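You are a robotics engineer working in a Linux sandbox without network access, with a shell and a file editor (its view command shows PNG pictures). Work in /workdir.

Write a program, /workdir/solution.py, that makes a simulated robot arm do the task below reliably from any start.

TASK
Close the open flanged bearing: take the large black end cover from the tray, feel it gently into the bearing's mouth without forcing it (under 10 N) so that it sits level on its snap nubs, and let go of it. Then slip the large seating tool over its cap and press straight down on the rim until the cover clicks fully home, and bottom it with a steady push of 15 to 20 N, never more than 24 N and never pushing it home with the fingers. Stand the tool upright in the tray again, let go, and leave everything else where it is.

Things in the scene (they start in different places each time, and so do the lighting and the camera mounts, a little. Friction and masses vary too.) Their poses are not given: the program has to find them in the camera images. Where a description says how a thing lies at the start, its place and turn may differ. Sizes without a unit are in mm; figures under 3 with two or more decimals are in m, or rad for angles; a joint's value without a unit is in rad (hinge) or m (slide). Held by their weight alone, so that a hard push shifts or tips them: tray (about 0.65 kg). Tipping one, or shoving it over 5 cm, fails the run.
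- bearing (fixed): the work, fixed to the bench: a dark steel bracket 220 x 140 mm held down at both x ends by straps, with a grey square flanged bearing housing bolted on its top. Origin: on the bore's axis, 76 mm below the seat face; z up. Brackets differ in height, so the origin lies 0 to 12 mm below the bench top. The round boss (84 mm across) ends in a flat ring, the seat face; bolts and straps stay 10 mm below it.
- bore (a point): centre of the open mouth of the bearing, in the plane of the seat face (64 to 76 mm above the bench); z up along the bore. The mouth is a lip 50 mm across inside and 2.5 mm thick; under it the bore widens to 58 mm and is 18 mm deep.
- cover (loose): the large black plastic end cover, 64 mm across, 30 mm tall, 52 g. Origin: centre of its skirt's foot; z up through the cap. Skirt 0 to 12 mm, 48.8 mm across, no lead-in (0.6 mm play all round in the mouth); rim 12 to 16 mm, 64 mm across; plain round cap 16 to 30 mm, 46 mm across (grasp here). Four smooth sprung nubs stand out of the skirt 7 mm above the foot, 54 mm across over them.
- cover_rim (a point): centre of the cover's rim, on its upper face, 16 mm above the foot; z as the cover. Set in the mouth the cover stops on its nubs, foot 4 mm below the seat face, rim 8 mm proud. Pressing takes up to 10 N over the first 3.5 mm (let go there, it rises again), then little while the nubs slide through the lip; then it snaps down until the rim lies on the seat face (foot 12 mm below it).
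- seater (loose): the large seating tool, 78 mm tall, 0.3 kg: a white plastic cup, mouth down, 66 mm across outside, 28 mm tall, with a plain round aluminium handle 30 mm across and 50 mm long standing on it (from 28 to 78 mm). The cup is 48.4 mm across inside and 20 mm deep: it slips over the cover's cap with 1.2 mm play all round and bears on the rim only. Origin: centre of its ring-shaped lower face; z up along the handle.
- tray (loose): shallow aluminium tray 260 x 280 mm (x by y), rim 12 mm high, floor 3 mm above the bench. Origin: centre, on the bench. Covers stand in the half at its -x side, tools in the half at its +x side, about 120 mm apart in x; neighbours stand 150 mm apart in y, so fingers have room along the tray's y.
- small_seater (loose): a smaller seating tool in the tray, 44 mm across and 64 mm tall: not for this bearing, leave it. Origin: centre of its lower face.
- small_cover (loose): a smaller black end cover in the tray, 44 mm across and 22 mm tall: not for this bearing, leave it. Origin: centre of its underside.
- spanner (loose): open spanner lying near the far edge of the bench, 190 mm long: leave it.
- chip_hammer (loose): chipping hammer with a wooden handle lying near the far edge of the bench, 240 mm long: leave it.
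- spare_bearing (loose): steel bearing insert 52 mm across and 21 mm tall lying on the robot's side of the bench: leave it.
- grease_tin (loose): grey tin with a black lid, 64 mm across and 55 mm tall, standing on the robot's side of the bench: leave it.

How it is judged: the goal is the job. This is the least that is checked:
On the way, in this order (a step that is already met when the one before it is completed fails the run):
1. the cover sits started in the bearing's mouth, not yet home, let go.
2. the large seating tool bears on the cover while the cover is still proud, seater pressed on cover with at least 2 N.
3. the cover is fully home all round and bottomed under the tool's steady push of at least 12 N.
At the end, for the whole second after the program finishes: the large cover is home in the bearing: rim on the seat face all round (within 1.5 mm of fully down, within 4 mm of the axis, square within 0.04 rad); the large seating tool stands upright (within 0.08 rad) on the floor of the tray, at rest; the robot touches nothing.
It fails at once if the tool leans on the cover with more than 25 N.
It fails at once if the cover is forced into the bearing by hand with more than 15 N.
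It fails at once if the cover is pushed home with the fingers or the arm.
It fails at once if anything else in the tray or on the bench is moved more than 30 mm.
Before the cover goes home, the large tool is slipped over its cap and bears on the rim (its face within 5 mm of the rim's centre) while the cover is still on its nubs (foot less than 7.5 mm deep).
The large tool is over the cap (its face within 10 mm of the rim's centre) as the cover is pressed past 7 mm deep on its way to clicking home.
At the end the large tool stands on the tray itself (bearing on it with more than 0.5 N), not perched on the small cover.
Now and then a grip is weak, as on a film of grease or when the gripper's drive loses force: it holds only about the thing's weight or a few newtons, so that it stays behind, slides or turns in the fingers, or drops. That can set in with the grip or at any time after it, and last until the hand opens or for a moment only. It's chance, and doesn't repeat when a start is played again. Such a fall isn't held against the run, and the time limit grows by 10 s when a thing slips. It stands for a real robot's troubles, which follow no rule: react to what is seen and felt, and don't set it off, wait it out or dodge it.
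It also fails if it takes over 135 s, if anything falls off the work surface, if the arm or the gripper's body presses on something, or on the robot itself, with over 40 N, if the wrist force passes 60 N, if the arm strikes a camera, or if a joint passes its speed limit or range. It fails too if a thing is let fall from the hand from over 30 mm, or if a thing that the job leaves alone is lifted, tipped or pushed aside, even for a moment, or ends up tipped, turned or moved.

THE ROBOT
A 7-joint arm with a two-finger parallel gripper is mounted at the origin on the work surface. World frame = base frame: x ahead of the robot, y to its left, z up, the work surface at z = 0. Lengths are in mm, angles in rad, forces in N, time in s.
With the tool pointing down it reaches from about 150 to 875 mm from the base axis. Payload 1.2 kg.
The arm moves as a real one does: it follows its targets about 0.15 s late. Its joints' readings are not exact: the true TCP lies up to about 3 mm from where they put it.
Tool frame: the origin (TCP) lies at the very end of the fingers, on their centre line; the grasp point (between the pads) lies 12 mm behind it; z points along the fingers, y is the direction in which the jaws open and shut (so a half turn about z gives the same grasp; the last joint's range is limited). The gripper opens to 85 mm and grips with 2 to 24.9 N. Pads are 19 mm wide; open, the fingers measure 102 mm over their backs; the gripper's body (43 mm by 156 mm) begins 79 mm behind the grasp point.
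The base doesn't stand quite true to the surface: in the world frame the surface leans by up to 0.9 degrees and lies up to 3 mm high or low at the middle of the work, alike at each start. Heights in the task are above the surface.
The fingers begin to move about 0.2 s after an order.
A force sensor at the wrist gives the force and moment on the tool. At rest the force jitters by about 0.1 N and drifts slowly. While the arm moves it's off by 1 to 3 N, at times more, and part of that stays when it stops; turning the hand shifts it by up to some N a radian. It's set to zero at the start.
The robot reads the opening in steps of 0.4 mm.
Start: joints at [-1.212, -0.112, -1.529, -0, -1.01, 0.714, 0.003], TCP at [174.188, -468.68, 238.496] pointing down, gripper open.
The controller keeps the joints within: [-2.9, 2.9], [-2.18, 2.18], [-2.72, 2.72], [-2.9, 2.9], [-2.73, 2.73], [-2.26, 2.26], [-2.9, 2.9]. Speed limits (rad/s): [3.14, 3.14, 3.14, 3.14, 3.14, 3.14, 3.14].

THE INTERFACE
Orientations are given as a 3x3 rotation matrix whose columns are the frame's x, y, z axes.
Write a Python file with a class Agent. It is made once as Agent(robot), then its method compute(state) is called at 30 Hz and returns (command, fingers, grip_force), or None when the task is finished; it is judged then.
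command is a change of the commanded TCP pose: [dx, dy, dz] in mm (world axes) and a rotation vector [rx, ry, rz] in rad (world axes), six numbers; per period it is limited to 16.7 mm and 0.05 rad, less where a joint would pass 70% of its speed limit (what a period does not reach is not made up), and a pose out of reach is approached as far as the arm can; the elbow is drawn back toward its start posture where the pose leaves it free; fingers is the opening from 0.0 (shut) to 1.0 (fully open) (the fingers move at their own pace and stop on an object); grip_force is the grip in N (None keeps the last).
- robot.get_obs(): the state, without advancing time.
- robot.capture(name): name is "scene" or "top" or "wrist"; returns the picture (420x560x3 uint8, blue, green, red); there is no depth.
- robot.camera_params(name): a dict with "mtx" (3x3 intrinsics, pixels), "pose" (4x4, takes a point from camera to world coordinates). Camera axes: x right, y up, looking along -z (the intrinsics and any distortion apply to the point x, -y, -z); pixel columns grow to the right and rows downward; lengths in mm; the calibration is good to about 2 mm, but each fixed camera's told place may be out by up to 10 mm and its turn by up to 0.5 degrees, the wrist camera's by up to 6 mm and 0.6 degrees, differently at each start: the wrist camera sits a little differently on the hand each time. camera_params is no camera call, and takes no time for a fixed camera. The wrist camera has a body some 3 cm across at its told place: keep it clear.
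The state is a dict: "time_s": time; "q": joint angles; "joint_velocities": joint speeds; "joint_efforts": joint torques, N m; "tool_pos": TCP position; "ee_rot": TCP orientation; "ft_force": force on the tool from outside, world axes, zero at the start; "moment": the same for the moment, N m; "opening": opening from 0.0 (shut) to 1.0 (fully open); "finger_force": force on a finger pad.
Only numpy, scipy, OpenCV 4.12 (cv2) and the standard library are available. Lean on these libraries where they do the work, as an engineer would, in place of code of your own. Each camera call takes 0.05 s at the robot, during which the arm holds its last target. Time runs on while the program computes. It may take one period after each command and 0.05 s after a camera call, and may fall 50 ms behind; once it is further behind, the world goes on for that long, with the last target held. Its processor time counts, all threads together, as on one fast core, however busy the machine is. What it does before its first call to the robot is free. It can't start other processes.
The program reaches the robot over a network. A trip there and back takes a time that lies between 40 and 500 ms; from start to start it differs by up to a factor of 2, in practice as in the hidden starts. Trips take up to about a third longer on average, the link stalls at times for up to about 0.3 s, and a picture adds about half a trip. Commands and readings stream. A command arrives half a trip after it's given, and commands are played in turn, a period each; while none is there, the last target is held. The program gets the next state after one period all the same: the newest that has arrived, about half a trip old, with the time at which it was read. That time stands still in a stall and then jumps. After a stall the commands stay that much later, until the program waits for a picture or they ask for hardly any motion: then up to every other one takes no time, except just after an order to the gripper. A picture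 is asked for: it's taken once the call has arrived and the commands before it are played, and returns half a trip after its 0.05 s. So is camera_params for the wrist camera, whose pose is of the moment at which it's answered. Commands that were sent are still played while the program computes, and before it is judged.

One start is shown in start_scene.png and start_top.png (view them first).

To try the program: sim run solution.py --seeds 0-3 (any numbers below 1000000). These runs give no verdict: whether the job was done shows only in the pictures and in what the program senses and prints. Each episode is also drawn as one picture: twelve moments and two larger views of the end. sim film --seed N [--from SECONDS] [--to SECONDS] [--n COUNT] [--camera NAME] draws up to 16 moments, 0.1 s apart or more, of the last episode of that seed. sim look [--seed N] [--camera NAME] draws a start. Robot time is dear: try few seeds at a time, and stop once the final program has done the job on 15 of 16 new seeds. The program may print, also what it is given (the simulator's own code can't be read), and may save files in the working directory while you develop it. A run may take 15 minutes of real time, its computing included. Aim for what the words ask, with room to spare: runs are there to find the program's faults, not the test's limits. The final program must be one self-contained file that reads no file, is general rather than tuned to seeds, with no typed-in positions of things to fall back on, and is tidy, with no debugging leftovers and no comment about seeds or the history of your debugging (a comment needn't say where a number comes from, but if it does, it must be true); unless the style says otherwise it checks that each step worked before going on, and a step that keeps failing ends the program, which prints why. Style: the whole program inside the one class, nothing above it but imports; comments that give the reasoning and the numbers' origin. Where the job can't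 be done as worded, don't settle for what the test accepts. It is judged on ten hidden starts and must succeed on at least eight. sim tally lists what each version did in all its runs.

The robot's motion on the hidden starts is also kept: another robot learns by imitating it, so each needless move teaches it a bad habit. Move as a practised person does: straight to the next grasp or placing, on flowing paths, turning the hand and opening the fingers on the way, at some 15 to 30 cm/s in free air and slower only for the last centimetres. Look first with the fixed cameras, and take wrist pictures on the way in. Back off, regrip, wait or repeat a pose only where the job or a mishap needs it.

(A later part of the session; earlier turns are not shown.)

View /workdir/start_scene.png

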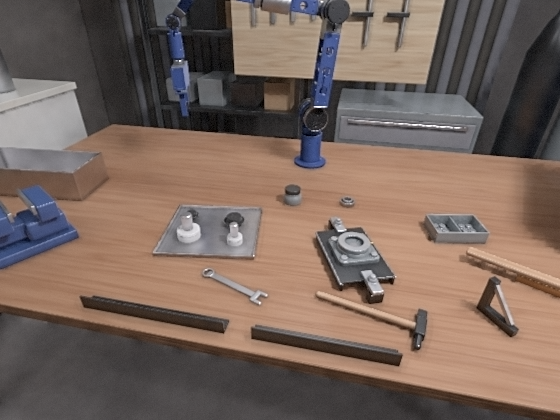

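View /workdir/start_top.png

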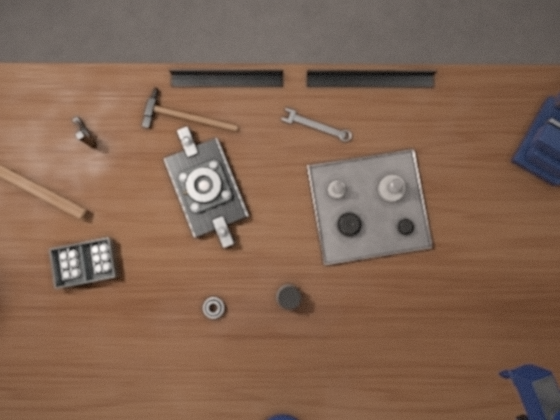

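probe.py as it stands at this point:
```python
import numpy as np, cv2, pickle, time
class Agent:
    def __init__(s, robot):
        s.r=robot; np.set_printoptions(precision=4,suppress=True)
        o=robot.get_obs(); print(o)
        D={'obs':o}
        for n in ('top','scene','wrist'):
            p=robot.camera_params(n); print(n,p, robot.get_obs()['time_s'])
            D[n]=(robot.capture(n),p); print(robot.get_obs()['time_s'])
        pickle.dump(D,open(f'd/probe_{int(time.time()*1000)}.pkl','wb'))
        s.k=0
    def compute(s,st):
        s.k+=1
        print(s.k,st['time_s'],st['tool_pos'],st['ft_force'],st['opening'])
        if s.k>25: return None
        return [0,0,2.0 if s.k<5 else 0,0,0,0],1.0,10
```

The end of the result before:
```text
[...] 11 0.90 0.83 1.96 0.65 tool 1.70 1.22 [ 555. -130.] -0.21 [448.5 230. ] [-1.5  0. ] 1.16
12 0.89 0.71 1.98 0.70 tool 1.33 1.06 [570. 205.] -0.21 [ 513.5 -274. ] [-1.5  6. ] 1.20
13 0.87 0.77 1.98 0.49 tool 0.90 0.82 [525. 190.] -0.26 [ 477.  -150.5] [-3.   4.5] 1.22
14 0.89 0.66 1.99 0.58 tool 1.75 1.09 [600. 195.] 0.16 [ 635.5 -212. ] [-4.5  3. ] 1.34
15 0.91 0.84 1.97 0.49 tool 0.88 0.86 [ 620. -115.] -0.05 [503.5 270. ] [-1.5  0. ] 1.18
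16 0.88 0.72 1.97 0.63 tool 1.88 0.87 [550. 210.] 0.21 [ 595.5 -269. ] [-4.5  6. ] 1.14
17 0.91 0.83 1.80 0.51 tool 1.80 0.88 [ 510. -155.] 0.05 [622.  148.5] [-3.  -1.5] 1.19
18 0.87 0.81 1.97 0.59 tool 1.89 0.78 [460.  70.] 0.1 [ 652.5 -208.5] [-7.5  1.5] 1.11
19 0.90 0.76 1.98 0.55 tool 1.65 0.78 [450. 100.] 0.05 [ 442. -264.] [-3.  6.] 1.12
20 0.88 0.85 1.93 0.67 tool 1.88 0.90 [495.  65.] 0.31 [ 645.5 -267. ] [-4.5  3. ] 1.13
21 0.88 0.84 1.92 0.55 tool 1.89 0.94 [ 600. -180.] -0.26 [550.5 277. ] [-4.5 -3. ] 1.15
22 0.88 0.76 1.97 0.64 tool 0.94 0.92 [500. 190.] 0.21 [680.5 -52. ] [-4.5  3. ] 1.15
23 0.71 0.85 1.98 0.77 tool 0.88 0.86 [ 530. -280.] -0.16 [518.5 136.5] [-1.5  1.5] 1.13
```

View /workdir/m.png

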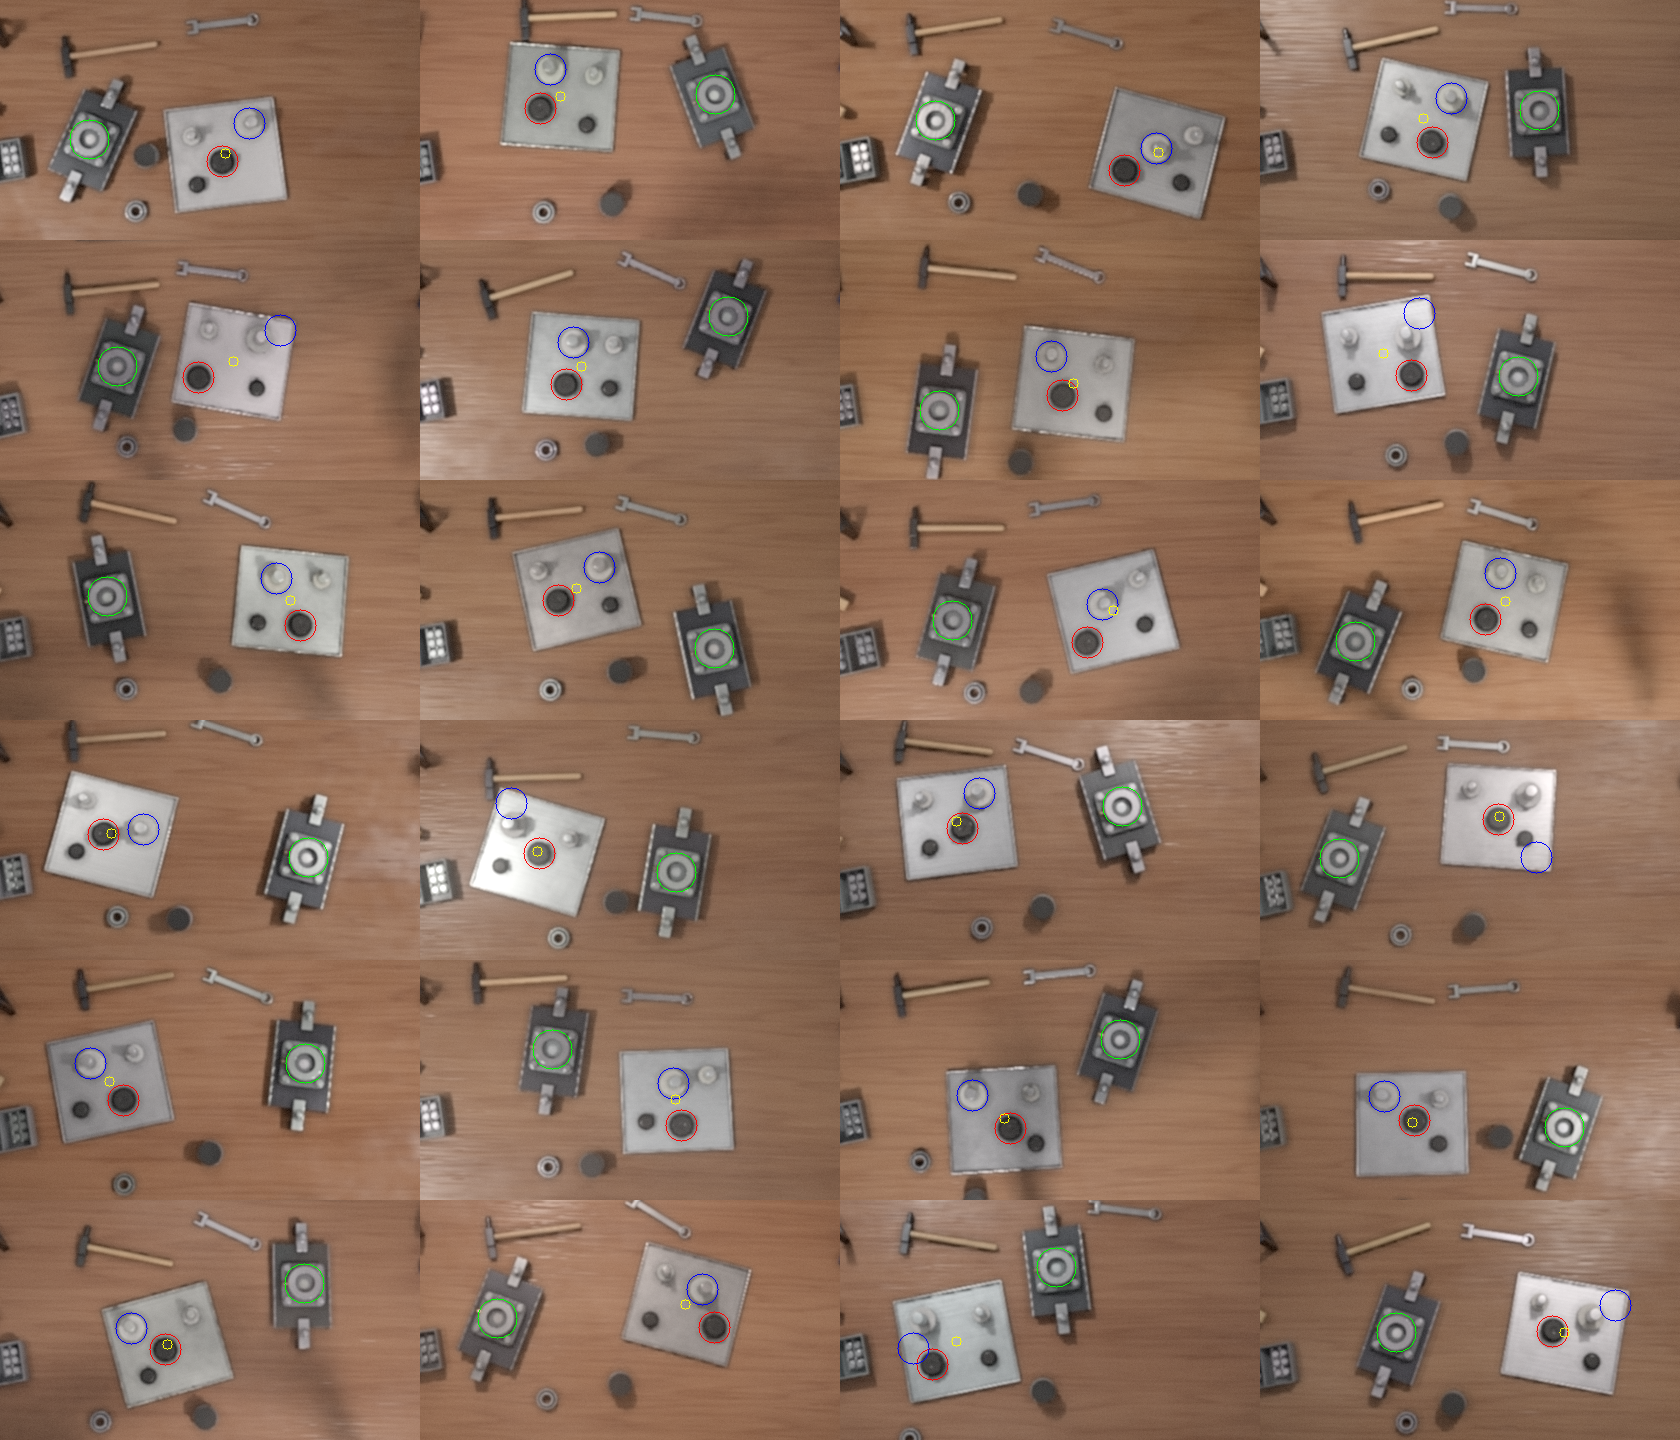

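```bash
cd /workdir; cat > probe.py <<'E'
import numpy as np, cv2, pickle, time
from scipy.spatial.transform import Rotation as Rot
class Agent:
    def __init__(s, robot):
        s.r=robot; np.set_printoptions(precision=3,suppress=True)
        s.st=robot.get_obs(); s.p=s.st['tool_pos'].copy(); s.R=s.st['ee_rot'].copy()
        s.log=[]; s.pics=[]; s.f=1.0; s.g=s.run()
    def down(s,y): return Rot.from_euler('z',y).as_matrix()@np.diag([1,-1,-1.])
    def move(s,p,y,T):
        p0=s.p.copy(); w=Rot.from_matrix(s.down(y)@s.R.T).as_rotvec(); n=int(T*30); a=0
        for i in range(1,n+1):
            u=i/n; b=u**3*(10-15*u+6*u*u)
            yield np.r_[(np.array(p)-p0)*(b-a),w*(b-a)]; a=b
    def hold(s,T):
        for i in range(int(T*30)): yield np.zeros(6)
    def pic(s,n):
        im=s.r.capture('wrist'); o=s.r.get_obs(); c=s.r.camera_params('wrist'); s.pics.append((n,im,o,c,s.r.get_obs()))
    def run(s):
        s.pic('start')
        cov=np.array([578,182,0.]); tool=np.array([683,155,0.]); bore=np.array([617,-243,0.]); Y=np.pi
        for n,p,y,T in [('cov',cov+[0,0,160],Y,3),('cov',cov+[0,0,90],Y,1),('cov',cov+[0,40,110],Y+.6,1.2),('tool',tool+[0,0,170],Y,1.5),('tool',tool+[0,0,110],Y,1),
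             ('bore',bore+[0,60,170],Y,2.5),('bore',bore+[0,0,170],Y,1),('bore',bore+[0,0,110],Y,1),('bore',bore+[-40,0,110],Y,1),('bore',bore+[0,0,130],Y-.8,1.3)]:
            yield from s.move(p,y,T); yield from s.hold(1.0); s.pic(n)
        s.f=.55; yield from s.hold(1.2); s.pic('f55')
        s.f=.36; yield from s.hold(1.); s.pic('f36')
    def compute(s,st):
        s.st=st
        try: c=next(s.g)
        except StopIteration:
            pickle.dump((s.log,s.pics),open('d/p2.pkl','wb')); return None
        s.p=s.p+c[:3]; s.R=Rot.from_rotvec(c[3:]).as_matrix()@s.R
        s.log.append((st,s.p,s.R,s.f))
        return c,s.f,10
E
sim run probe.py --seeds 1; python3 -c "
import pickle,cv2,numpy as np
log,P=pickle.load(open('d/p2.pkl','rb'))
I=[p[1] for p in P[1:]]
cv2.imwrite('m.png',np.vstack([np.hstack(I[r*3:r*3+3]) for r in range(4)]))
import matplotlib; print(matplotlib.__version__)"
```

View /workdir/m.png

```text
seed 1: ran (40.36 s)
  peaks (forces smoothed over 0.04 s; joint_speed as a share of its limit): {'wrist_N': 0.8, 'joint_speed': 0.37}
seed 1 drawn, picture: /workdir/pics/film_2_1.png
1 run
Traceback (most recent call last):
  File "<string>", line 6, in <module>
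    import matplotlib; print(matplotlib.__version__)
    ^^^^^^^^^^^^^^^^^
ModuleNotFoundError: No module named 'matplotlib'
```

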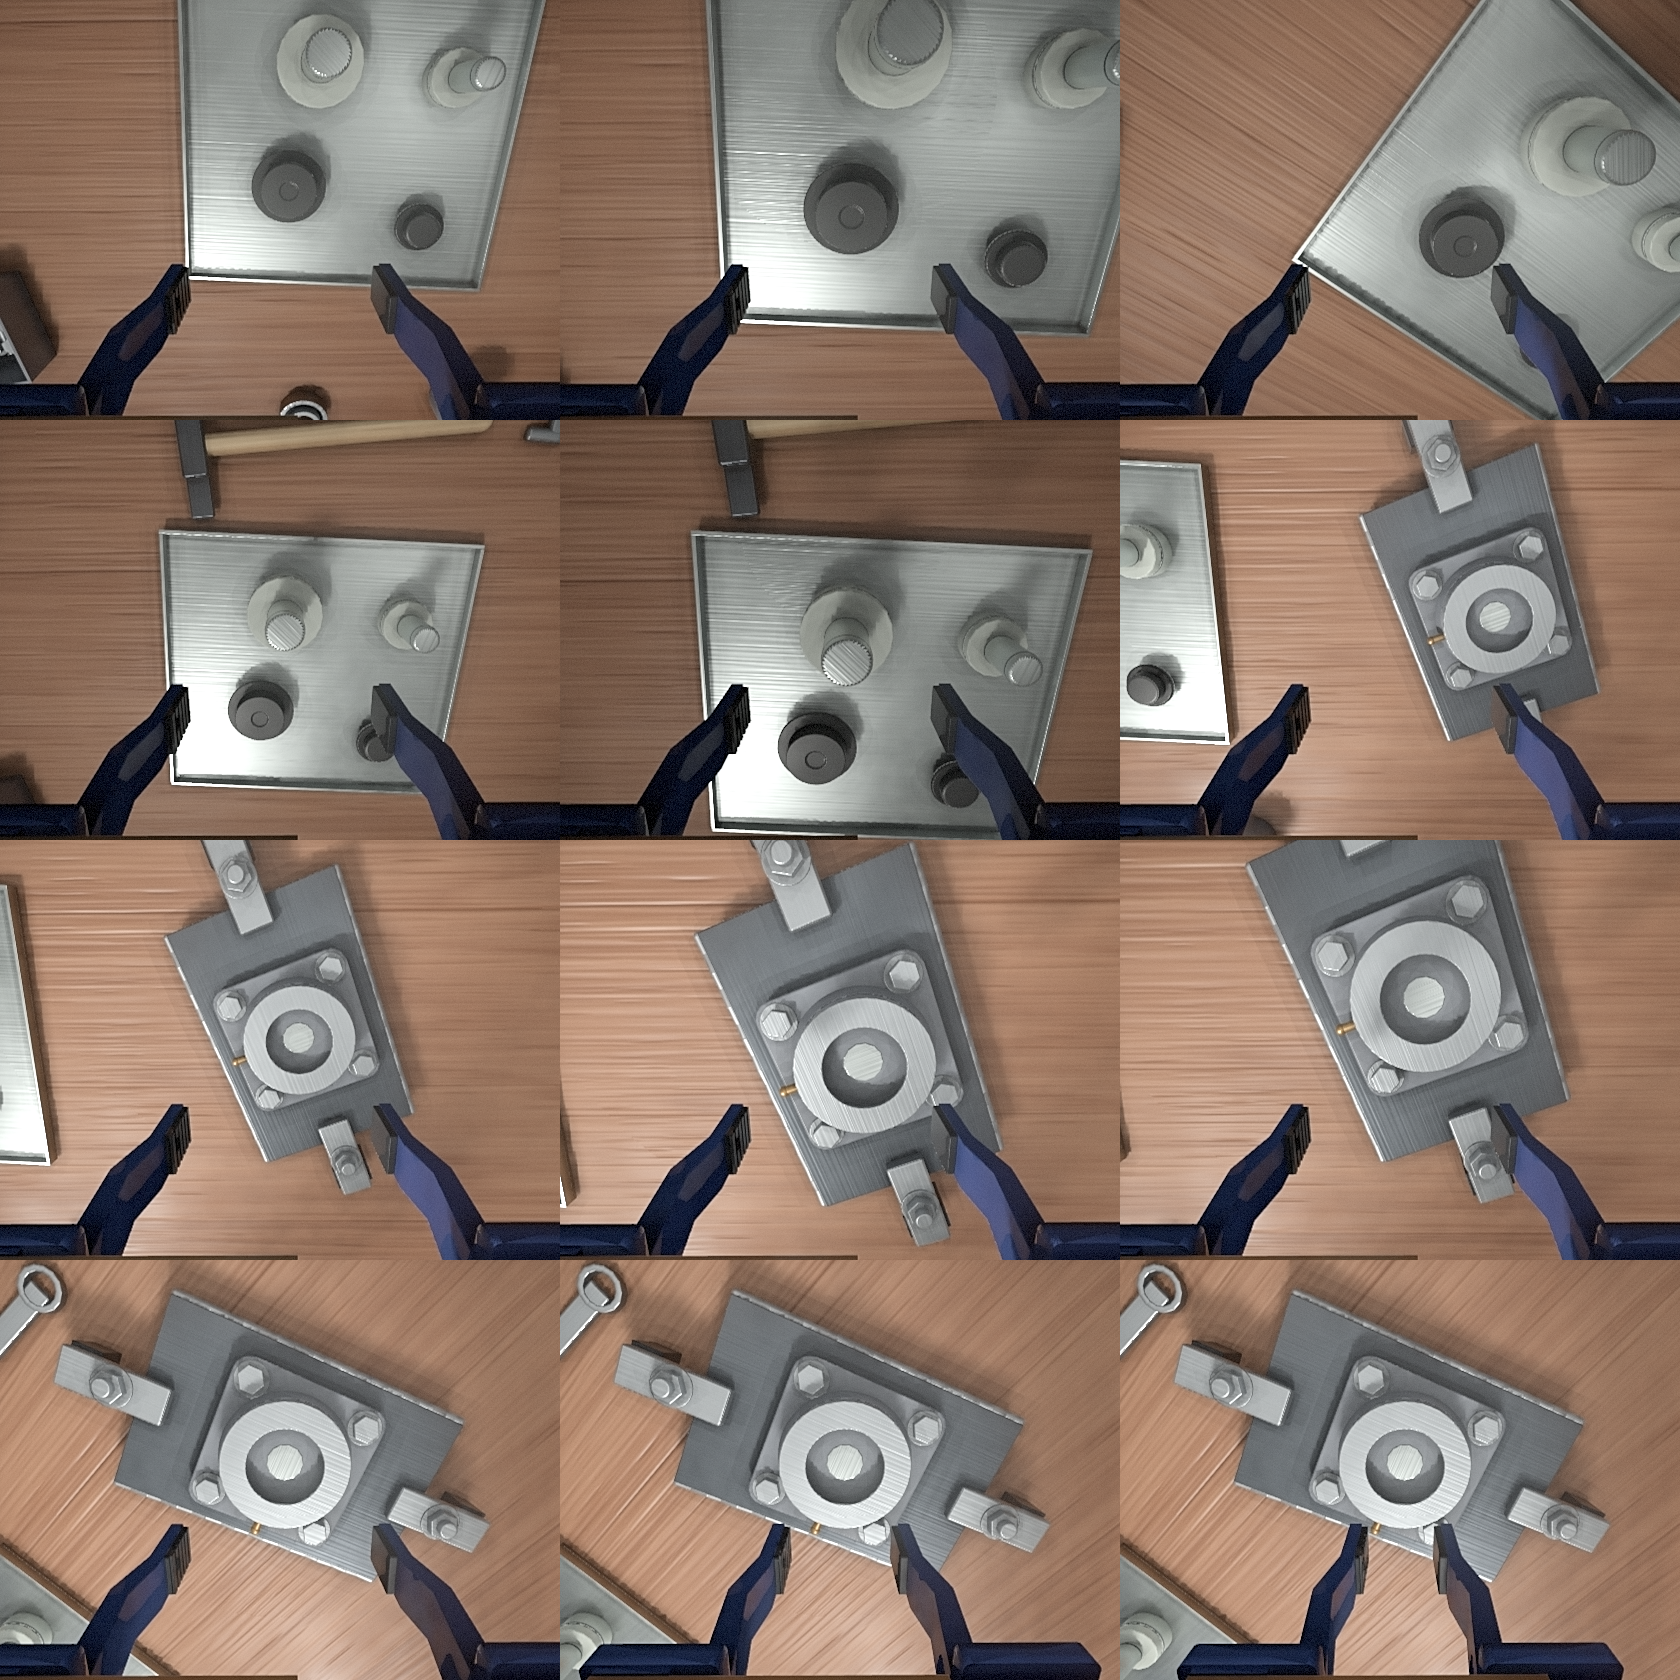

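```bash
cd /workdir; cat > plot.py <<'E'
import numpy as np, cv2
def plot(panels,fn='m.png',W=1700,H=260):
    out=[]
    for name,t,Y in panels:
        Y=np.array(Y,float).reshape(len(t),-1); t=np.array(t)
        im=np.full((H,W,3),255,np.uint8); lo,hi=np.nanmin(Y),np.nanmax(Y); hi=max(hi,lo+1e-6)
        X=lambda x:60+(x-t.min())/(np.ptp(t)+1e-9)*(W-70); V=lambda y:H-18-(y-lo)/(hi-lo)*(H-30)
        def ticks(a,b,n):
            s=10**np.floor(np.log10((b-a)/n)); s*=[k for k in(1,2,5,10) if (b-a)/(s*k)<=n][0]; return np.arange(np.ceil(a/s),b/s)*s
        for y in ticks(lo,hi,9): cv2.line(im,(60,int(V(y))),(W,int(V(y))),(225,)*3); cv2.putText(im,'%.4g'%y,(2,int(V(y))+4),0,.4,0)
        for x in ticks(t.min(),t.max(),45): cv2.line(im,(int(X(x)),0),(int(X(x)),H-18),(225,)*3); cv2.putText(im,'%.4g'%x,(int(X(x))-8,H-4),0,.4,0)
        for k in range(Y.shape[1]): cv2.polylines(im,[np.int32(np.c_[X(t),V(Y[:,k])]*8)],False,[(0,0,220),(0,160,0),(220,0,0),(0,0,0),(200,0,200),(0,150,200),(150,150,0)][k],1,cv2.LINE_AA,3)
        cv2.putText(im,name,(70,14),0,.5,0); out.append(im)
    cv2.imwrite(fn,np.vstack(out))
E
python3 -c "
import pickle,cv2,numpy as np
from plot import plot
from scipy.spatial.transform import Rotation as Rot
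np.set_printoptions(precision=3,suppress=True,linewidth=200)
log,P=pickle.load(open('d/p2.pkl','rb'))
t=[l[0]['time_s'] for l in log]
g=lambda k:np.array([l[0][k] for l in log])
c=np.array([l[1] for l in log])
plot([('pos',t,g('tool_pos')),('err',t,np.clip(g('tool_pos')-c,-5,5)),('roterr',t,np.clip([Rot.from_matrix(l[0]['ee_rot']@l[2].T).as_rotvec() for l in log],-.02,.02)),('F',t,g('ft_force')),('M',t,g('moment')),('open',t,np.c_[g('opening'),[l[3] for l in log]]),('q',t,g('q'))],H=220)
for n,im,o,c,o2 in P:
    R=o2['ee_rot'];T=c['pose']
    print(n,o['time_s'],o['tool_pos'],o2['tool_pos']-o['tool_pos'],R.T@(T[:3,3]-o2['tool_pos']),Rot.from_matrix(R.T@T[:3,:3]).as_euler('xyz',degrees=True),o['opening']*85)
"
```

View /workdir/m.png

```text
start 0.4167 [ 173.414 -467.486  236.191] [-0.005  0.029 -0.014] [ -77.622    4.277 -151.746] [163.319   0.021 -89.977] 85.06026943984872
cov 5.3417 [578.843 180.969 162.332] [-0.083  0.006 -0.015] [ -77.617    4.284 -151.728] [163.316   0.02  -89.977] 85.06026943984872
cov 8.3083 [578.774 180.771  92.247] [-0.029 -0.021  0.   ] [ -77.62     4.283 -151.731] [163.317   0.021 -89.977] 85.06026943984872
cov 11.475 [578.738 220.783 112.307] [-0.001 -0.008 -0.008] [ -77.62     4.283 -151.736] [163.317   0.021 -89.977] 85.06026943984872
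tool 14.9333 [683.98  153.558 172.405] [-0.052  0.249 -0.005] [ -77.619    4.279 -151.732] [163.317   0.021 -89.976] 85.06026943984872
tool 17.8667 [683.743 153.777 112.205] [-0.037 -0.011 -0.001] [ -77.625    4.282 -151.734] [163.318   0.02  -89.977] 85.06026943984872
bore 22.3167 [ 617.674 -184.167  172.266] [ 0.122 -0.036  0.027] [ -77.614    4.281 -151.721] [163.315   0.02  -89.977] 85.06026943984872
bore 25.2667 [ 617.839 -244.198  172.36 ] [-0.003  0.001 -0.002] [ -77.621    4.282 -151.725] [163.317   0.021 -89.976] 85.06026943984872
bore 28.2167 [ 617.813 -244.196  112.242] [-0.035  0.018 -0.013] [ -77.618    4.286 -151.725] [163.316   0.02  -89.977] 85.06026943984872
bore 31.1667 [ 577.742 -244.274  112.23 ] [0.013 0.062 0.005] [ -77.626    4.285 -151.721] [163.317   0.021 -89.977] 85.06026943984872
bore 34.45 [ 617.816 -244.132  132.254] [-0.007 -0.009 -0.004] [ -77.621    4.288 -151.736] [163.318   0.02  -89.976] 85.06026943984872
f55 36.6 [ 617.816 -244.139  132.257] [ 0.006 -0.003  0.007] [ -77.615    4.285 -151.72 ] [163.316   0.021 -89.977] 46.92980382888206
f36 38.5167 [ 617.83  -244.146  132.255] [0.001 0.009 0.004] [ -77.624    4.278 -151.737] [163.318   0.021 -89.976] 30.43104467029071
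```

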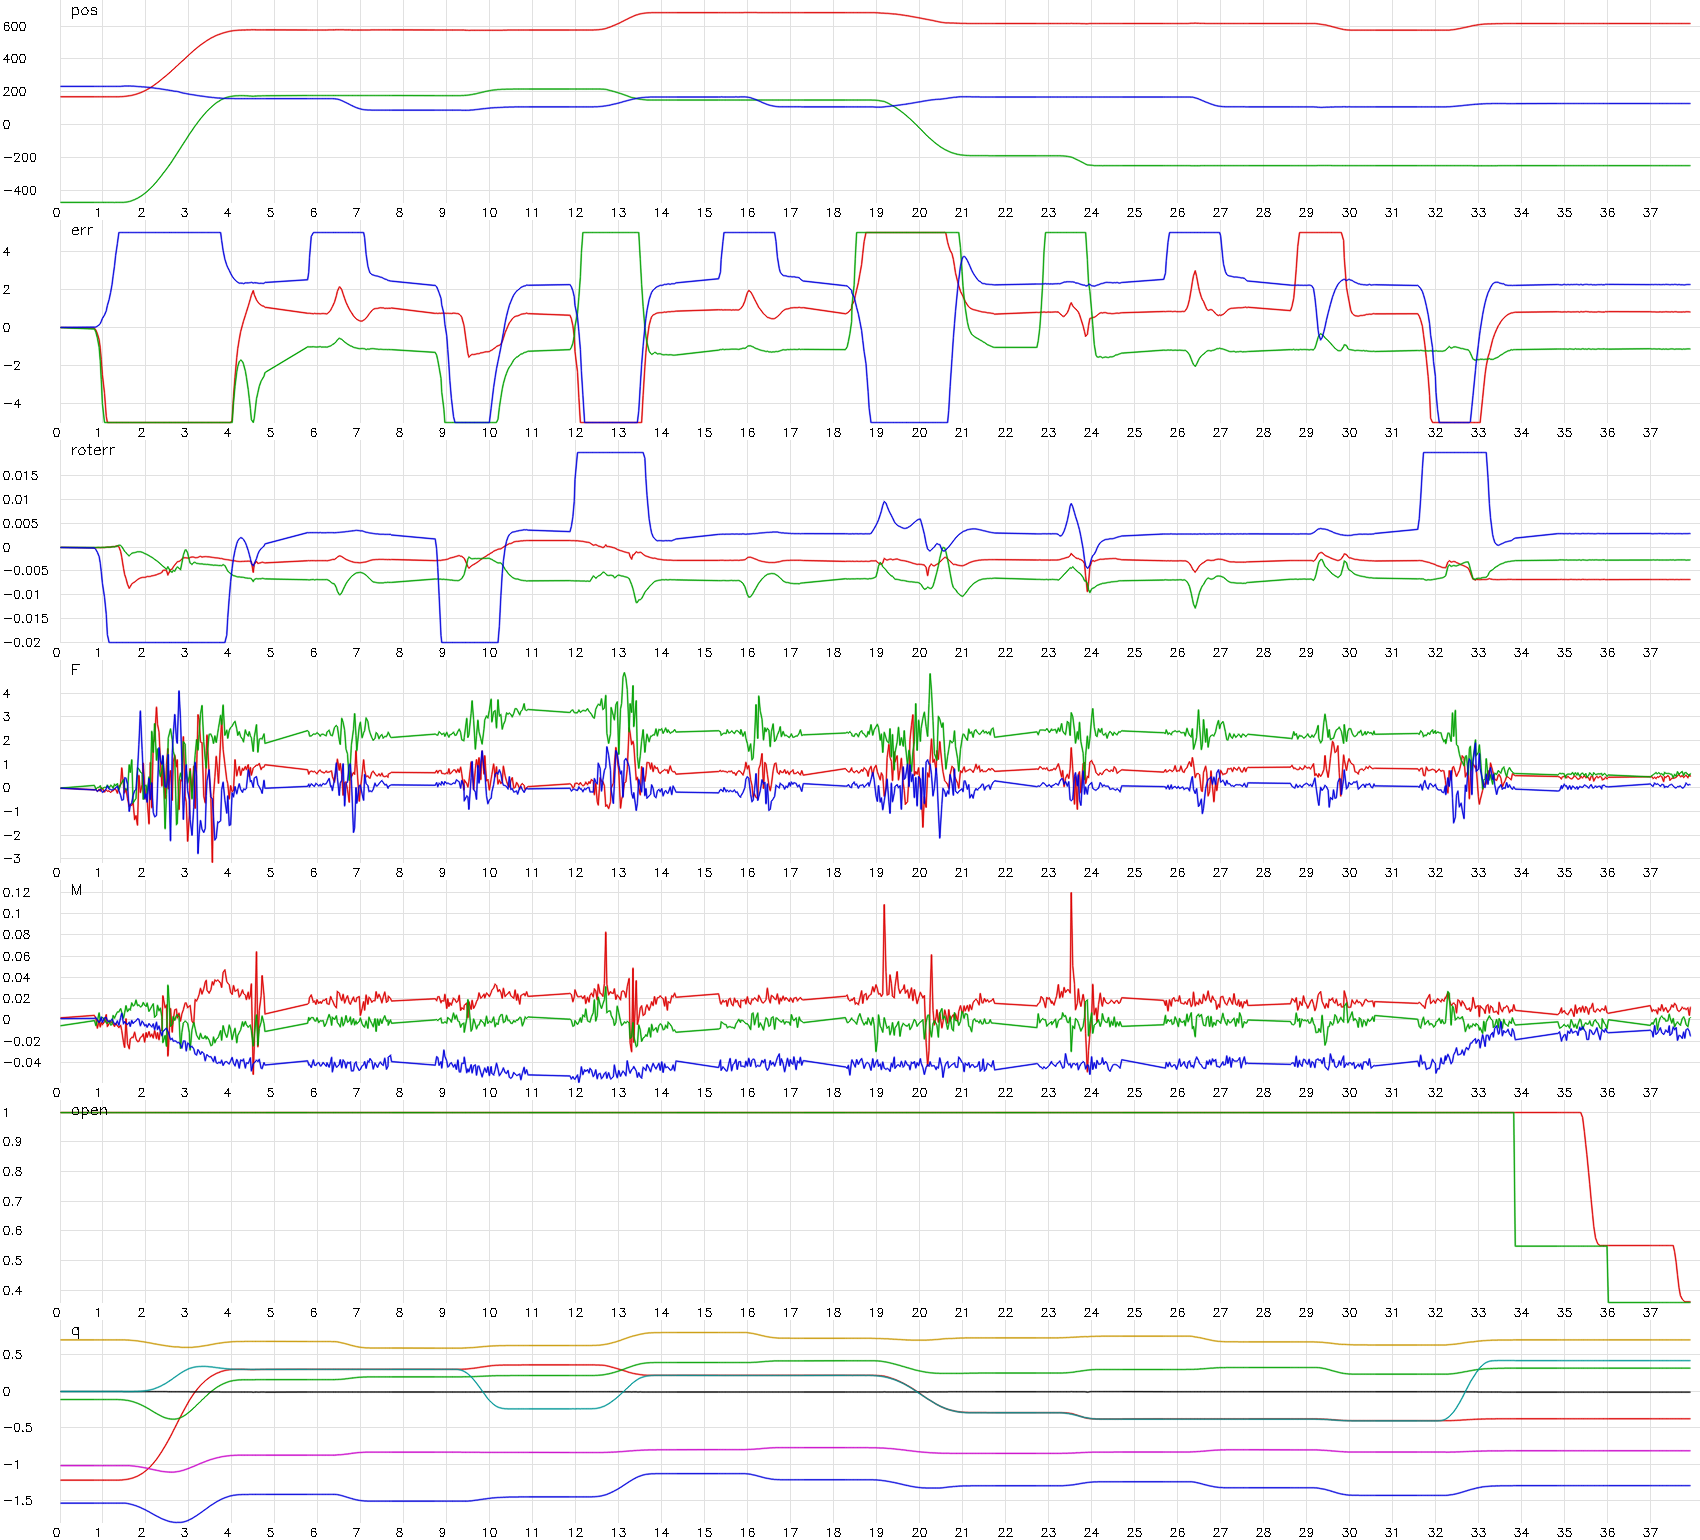

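```bash
cd /workdir; python3 -c "
import pickle,cv2,numpy as np
log,P=pickle.load(open('d/p2.pkl','rb'))
z=lambda im,x,y,w=110,s=5,g=1:np.uint8(255*(cv2.resize(im[y:y+w,x:x+w],None,fx=s,fy=s,interpolation=cv2.INTER_CUBIC)/255)**g)
a=np.hstack([z(P[0][1],110,245,g=.6),z(P[0][1],345,245,g=.6),z(P[2][1],237,155,g=.6)])
b=np.hstack([z(P[2][1],110,245,g=.6),z(P[9][1],345,245,g=.6),z(P[5][1],230,160)])
c=np.hstack([z(P[12][1],200,245,g=.6),z(P[8][1],250,170),z(P[1][1],265,5)])
cv2.imwrite('m.png',np.vstack([a,b,c]))
"
```

View /workdir/m.png

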